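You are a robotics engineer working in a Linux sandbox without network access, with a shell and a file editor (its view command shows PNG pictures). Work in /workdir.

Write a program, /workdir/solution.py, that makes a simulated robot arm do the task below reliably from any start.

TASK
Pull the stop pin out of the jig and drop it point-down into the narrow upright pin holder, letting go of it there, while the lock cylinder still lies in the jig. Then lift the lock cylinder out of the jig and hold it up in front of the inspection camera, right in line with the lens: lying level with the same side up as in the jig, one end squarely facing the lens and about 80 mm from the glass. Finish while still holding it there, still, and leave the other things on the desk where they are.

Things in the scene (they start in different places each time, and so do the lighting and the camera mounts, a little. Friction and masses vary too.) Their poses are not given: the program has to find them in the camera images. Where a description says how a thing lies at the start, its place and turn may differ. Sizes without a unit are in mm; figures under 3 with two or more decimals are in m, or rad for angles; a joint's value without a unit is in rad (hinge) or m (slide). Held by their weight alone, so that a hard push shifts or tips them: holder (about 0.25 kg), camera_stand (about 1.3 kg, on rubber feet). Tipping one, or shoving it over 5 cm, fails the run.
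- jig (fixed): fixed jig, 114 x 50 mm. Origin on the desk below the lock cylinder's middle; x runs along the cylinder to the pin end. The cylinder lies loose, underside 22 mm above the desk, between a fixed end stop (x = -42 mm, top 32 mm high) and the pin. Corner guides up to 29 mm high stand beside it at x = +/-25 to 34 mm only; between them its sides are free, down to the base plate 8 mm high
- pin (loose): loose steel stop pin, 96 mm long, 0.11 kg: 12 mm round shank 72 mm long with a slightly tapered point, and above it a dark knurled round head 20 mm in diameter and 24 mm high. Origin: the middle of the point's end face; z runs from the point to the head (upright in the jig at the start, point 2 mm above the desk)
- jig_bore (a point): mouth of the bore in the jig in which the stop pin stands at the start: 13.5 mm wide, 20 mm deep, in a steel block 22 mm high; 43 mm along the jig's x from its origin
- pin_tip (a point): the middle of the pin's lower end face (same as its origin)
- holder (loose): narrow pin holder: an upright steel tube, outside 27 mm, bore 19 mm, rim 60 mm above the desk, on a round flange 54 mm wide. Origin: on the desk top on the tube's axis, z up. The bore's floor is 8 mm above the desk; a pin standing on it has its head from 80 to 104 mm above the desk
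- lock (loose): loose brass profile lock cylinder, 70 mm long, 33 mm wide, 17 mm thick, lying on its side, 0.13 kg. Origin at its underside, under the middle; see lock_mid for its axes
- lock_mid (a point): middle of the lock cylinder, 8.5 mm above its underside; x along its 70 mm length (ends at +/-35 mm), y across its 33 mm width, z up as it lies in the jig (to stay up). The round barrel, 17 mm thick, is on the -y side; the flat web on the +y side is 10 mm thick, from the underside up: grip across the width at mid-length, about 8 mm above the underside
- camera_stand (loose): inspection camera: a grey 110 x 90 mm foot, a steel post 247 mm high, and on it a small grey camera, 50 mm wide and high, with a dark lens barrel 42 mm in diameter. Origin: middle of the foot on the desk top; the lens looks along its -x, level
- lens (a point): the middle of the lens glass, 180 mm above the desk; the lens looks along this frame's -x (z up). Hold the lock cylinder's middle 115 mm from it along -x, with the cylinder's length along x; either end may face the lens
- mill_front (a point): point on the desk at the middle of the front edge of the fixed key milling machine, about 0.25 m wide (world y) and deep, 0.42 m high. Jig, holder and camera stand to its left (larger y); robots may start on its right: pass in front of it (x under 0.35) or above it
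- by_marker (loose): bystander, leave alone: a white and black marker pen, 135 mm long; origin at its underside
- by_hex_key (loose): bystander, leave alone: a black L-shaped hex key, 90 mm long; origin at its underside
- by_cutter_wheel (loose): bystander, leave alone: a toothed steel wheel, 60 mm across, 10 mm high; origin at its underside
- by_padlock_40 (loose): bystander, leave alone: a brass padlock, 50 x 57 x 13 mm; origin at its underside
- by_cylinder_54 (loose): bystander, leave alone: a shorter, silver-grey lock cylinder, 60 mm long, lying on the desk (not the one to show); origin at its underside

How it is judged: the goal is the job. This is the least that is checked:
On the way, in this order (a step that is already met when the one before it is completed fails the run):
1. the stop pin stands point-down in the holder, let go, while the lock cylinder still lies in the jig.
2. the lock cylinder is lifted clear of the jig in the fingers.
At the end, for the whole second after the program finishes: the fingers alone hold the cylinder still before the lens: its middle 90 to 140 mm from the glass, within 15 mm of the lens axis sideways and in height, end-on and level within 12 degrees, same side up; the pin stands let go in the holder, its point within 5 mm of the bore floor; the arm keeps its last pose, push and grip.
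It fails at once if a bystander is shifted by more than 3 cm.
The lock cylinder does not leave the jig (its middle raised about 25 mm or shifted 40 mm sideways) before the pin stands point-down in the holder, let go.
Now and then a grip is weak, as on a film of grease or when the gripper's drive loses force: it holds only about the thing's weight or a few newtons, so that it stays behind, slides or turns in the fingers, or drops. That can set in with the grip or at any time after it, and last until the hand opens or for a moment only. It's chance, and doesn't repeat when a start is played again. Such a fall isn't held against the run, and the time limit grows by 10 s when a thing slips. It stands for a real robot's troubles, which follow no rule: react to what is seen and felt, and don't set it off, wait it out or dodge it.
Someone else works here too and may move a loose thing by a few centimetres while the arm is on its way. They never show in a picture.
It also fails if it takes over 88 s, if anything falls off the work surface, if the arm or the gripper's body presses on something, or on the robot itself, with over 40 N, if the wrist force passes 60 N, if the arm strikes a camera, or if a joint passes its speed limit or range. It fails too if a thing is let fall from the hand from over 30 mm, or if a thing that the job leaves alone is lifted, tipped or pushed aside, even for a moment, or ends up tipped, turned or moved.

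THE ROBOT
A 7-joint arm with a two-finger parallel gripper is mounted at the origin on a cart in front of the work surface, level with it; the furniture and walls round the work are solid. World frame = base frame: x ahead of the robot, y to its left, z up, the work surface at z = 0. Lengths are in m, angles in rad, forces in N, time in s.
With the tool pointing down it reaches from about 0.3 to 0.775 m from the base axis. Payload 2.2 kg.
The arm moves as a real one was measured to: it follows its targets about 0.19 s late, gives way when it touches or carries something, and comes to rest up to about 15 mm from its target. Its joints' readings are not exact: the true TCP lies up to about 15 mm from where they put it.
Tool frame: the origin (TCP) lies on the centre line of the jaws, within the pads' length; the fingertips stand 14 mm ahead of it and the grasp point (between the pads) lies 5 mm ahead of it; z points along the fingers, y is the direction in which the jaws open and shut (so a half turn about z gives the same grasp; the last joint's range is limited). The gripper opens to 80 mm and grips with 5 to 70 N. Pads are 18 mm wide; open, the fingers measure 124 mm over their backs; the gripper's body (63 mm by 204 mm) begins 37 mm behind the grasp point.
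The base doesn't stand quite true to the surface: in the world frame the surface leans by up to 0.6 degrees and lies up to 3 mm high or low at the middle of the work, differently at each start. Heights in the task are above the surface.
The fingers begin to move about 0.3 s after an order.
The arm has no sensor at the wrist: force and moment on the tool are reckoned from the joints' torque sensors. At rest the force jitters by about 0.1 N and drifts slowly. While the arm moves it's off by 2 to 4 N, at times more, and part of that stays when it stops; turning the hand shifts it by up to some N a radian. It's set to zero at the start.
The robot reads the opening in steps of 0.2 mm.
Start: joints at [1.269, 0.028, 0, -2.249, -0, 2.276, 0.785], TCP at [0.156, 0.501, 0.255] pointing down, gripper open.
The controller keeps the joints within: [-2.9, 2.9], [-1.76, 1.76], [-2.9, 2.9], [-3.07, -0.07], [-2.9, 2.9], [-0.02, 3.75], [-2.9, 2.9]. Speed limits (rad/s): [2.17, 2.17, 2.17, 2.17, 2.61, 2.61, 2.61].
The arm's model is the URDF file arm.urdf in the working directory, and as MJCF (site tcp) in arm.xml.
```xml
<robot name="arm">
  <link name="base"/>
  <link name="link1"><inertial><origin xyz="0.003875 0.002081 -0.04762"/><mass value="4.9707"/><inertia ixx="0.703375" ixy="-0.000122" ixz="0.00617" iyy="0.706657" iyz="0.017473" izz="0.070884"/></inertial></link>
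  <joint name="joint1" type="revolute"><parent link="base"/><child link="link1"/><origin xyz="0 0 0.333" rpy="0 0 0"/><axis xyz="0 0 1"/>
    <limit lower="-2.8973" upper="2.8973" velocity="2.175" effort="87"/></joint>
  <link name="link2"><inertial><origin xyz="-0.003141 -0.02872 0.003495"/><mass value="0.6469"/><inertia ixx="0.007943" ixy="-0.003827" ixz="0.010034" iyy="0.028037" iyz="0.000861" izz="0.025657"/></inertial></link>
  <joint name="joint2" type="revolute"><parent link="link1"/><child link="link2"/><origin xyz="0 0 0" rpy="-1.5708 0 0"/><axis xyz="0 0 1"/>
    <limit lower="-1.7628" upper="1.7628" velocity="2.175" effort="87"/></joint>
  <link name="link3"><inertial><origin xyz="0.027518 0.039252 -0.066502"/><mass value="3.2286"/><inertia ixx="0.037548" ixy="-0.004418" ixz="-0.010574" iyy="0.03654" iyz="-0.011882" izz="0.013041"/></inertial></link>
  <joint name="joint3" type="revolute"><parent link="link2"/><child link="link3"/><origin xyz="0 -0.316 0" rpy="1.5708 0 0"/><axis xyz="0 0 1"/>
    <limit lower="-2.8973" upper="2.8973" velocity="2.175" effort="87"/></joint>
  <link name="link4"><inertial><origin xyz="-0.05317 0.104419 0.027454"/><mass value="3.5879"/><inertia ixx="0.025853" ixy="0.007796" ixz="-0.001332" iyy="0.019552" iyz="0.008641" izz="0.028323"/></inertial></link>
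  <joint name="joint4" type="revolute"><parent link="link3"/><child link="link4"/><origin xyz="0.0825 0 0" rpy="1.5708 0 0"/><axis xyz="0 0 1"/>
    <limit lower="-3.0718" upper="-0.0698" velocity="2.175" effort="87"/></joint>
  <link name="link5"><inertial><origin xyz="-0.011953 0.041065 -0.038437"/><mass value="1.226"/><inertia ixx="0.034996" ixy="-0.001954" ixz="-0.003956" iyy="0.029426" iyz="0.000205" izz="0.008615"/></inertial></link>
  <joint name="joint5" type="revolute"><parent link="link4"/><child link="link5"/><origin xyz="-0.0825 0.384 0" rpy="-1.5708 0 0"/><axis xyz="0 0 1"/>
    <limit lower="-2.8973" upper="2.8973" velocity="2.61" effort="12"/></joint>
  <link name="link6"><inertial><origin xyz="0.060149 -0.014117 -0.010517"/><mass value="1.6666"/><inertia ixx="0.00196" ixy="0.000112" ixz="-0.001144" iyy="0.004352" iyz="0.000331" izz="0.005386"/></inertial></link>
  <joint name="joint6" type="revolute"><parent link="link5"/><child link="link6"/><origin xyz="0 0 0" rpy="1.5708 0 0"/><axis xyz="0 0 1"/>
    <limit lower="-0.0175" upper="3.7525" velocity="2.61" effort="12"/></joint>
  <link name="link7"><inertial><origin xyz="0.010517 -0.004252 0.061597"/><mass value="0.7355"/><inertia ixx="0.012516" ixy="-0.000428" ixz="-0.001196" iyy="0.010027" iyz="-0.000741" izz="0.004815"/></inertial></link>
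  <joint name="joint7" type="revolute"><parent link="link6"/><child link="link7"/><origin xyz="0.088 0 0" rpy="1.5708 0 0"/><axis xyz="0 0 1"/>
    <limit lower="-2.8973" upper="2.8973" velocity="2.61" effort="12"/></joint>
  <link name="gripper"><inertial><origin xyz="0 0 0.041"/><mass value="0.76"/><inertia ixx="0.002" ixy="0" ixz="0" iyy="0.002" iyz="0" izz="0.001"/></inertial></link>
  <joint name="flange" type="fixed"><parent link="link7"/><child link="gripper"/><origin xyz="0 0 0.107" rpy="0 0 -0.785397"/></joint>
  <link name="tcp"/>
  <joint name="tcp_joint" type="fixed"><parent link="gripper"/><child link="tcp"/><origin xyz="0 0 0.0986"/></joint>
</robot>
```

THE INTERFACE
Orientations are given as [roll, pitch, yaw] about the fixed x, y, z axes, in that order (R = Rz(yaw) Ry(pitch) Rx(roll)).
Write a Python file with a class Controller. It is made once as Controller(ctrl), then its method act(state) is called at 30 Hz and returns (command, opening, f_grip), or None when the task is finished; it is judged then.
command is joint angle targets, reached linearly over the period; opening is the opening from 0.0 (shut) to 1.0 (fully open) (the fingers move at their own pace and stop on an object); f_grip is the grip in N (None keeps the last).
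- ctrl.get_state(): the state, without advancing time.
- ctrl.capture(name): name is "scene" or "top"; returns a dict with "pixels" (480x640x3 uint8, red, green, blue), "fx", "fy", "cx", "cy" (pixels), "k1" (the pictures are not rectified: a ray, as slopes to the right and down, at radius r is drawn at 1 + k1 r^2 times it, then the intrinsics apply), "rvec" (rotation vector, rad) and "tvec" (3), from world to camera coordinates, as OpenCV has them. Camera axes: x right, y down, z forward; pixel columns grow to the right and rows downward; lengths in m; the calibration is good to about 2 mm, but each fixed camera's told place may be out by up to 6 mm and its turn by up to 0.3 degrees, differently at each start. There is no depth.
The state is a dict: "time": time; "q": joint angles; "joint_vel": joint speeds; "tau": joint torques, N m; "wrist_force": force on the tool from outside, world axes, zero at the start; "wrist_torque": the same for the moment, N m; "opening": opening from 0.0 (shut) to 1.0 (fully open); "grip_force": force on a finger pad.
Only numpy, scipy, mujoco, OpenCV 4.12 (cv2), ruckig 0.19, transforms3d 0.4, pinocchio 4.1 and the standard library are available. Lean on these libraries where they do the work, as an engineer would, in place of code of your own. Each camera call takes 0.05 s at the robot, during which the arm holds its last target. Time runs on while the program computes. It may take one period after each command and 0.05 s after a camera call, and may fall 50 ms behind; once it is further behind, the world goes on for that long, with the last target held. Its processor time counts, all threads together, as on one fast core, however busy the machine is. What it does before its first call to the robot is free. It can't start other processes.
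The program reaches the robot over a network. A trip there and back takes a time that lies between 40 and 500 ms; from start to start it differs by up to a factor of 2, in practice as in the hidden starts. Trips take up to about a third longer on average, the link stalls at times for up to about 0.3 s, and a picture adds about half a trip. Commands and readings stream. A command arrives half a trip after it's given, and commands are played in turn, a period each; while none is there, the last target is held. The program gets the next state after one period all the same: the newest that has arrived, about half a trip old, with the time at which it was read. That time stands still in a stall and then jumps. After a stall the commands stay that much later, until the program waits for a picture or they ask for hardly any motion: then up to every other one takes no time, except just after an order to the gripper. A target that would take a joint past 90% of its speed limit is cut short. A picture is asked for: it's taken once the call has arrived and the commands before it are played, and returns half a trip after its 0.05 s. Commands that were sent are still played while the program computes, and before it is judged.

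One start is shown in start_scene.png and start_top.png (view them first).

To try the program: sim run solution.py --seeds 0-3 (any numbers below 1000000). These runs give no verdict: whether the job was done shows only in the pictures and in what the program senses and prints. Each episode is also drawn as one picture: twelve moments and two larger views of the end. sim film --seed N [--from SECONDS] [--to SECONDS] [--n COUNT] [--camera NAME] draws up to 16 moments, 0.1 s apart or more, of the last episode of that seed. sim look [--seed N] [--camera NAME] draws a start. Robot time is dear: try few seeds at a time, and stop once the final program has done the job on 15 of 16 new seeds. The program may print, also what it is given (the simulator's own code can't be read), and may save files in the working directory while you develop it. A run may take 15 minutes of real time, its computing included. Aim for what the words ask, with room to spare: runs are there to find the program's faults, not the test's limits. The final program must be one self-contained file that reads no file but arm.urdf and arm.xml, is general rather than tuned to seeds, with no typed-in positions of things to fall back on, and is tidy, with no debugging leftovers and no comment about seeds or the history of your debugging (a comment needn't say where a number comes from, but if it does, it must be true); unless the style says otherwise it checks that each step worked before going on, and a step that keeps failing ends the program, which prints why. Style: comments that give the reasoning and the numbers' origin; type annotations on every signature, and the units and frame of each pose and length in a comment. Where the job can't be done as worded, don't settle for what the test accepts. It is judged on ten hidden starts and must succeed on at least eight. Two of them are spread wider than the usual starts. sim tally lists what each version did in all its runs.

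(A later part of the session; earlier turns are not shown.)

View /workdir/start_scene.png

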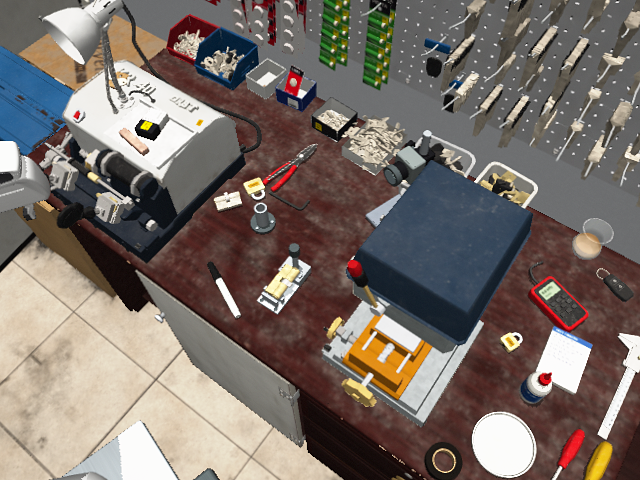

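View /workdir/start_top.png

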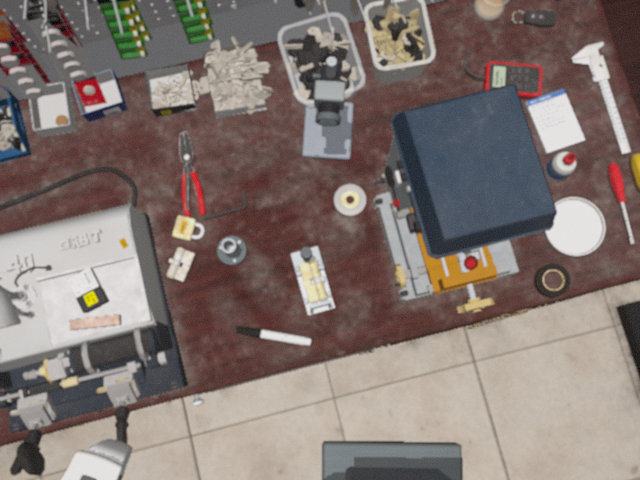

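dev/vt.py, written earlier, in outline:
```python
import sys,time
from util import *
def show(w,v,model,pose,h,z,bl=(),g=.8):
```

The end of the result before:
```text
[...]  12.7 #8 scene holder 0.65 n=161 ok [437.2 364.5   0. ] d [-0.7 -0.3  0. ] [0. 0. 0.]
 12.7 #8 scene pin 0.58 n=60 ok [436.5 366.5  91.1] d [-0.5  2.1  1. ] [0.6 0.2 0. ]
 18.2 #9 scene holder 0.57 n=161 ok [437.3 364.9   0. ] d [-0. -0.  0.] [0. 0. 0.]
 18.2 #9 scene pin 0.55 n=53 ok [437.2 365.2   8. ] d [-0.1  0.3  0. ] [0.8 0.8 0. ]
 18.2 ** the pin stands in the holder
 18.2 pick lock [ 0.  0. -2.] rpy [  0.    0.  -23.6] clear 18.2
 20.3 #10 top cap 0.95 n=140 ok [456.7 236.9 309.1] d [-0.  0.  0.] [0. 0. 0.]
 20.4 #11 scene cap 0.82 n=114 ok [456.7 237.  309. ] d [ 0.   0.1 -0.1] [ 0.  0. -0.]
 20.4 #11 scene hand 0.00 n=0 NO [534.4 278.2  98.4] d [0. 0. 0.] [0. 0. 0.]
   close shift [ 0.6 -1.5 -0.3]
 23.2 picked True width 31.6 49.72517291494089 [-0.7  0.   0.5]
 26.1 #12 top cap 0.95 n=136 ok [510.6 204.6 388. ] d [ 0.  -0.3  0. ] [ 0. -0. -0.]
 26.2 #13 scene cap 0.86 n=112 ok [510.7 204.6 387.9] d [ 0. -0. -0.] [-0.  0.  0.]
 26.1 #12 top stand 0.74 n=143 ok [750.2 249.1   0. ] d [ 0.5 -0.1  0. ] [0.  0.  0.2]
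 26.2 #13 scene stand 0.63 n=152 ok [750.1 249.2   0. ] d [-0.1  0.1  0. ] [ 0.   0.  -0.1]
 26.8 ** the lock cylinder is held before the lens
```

View /workdir/pics/film_18_4.png

```bash
cd /workdir/dev; cat > ov.py <<'E'
from vt import *
def rec(s):
    R=pickle.load(open(f'../data/r{s}.pkl','rb')); R['V']=[View(*x) for x in R['shots']]; return R
def wat(R,k):
    w=World(K,R['V'][:2]); w.x,c,w.nominal,w.pivot,w.carried=R['obs'][k][5]; w.covariance=c.astype(float); w.x=w.x.copy(); w.nominal=dict(w.nominal); w.pivot=dict(w.pivot); return w
def tile(R,k,s='',h=40,z=4):
    i,nm,r,p,cam,_=R['obs'][k]; w=wat(R,min(k+1,len(R['obs'])-1)); v=R['V'][i]
    m={'cap':CAP,'ljig':LOADED_JIG,'hand':hand_model(v.width),**MODELS}[nm]
    im=show(w,v,m,p,h,z,w.arm_solids(v.q,v.width)[:(0 if nm=='cap' else 2 if nm=='hand' else 99)],.7)
    cv2.putText(im,'s%s #%d %s %.2f'%(s,i,nm,r),(4,14),0,.5,(255,255,0)); return im
if __name__=='__main__':
    L=[]
    for s in sys.argv[2:]:
        R=rec(s); L+=[tile(R,k,s) for k,o in enumerate(R['obs']) if o[1] in sys.argv[1].split(',')]
    save('a',grid(L,5))
E
python -c "
from ov import *
R=rec(4); L=[tile(R,k,4,50,4) for k,o in enumerate(R['obs']) if o[1]=='pin']
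w=wat(R,-1); v=R['V'][13]; L.append(show(w,v,MODELS['lock'],w.hand(v.q)@w.pose('lock'),50,4,w.arm_solids(v.q,v.width)));L.append(show(w,v,MODELS['lock'],w.hand(v.q)@w.pose('lock'),50,4))
g=R['log'];t=np.array([l[0]['time'] for l in g])
save('a',np.vstack([grid(L,4),plot([(t,np.array([l[0]['opening']*80 for l in g])),(t,np.array([l[0]['grip_force'] for l in g]))],1600,200),plot([(t,np.array([l[0]['wrist_force'][j] for l in g])) for j in range(3)],1600,200),plot([(t,np.clip([1e3*(apply(l[2],.084*UP)-apply(l[3],.084*UP))[j] for l in g],-5,5)) for j in range(3)],1600,200)]))
"
```

View /workdir/dev/a.png

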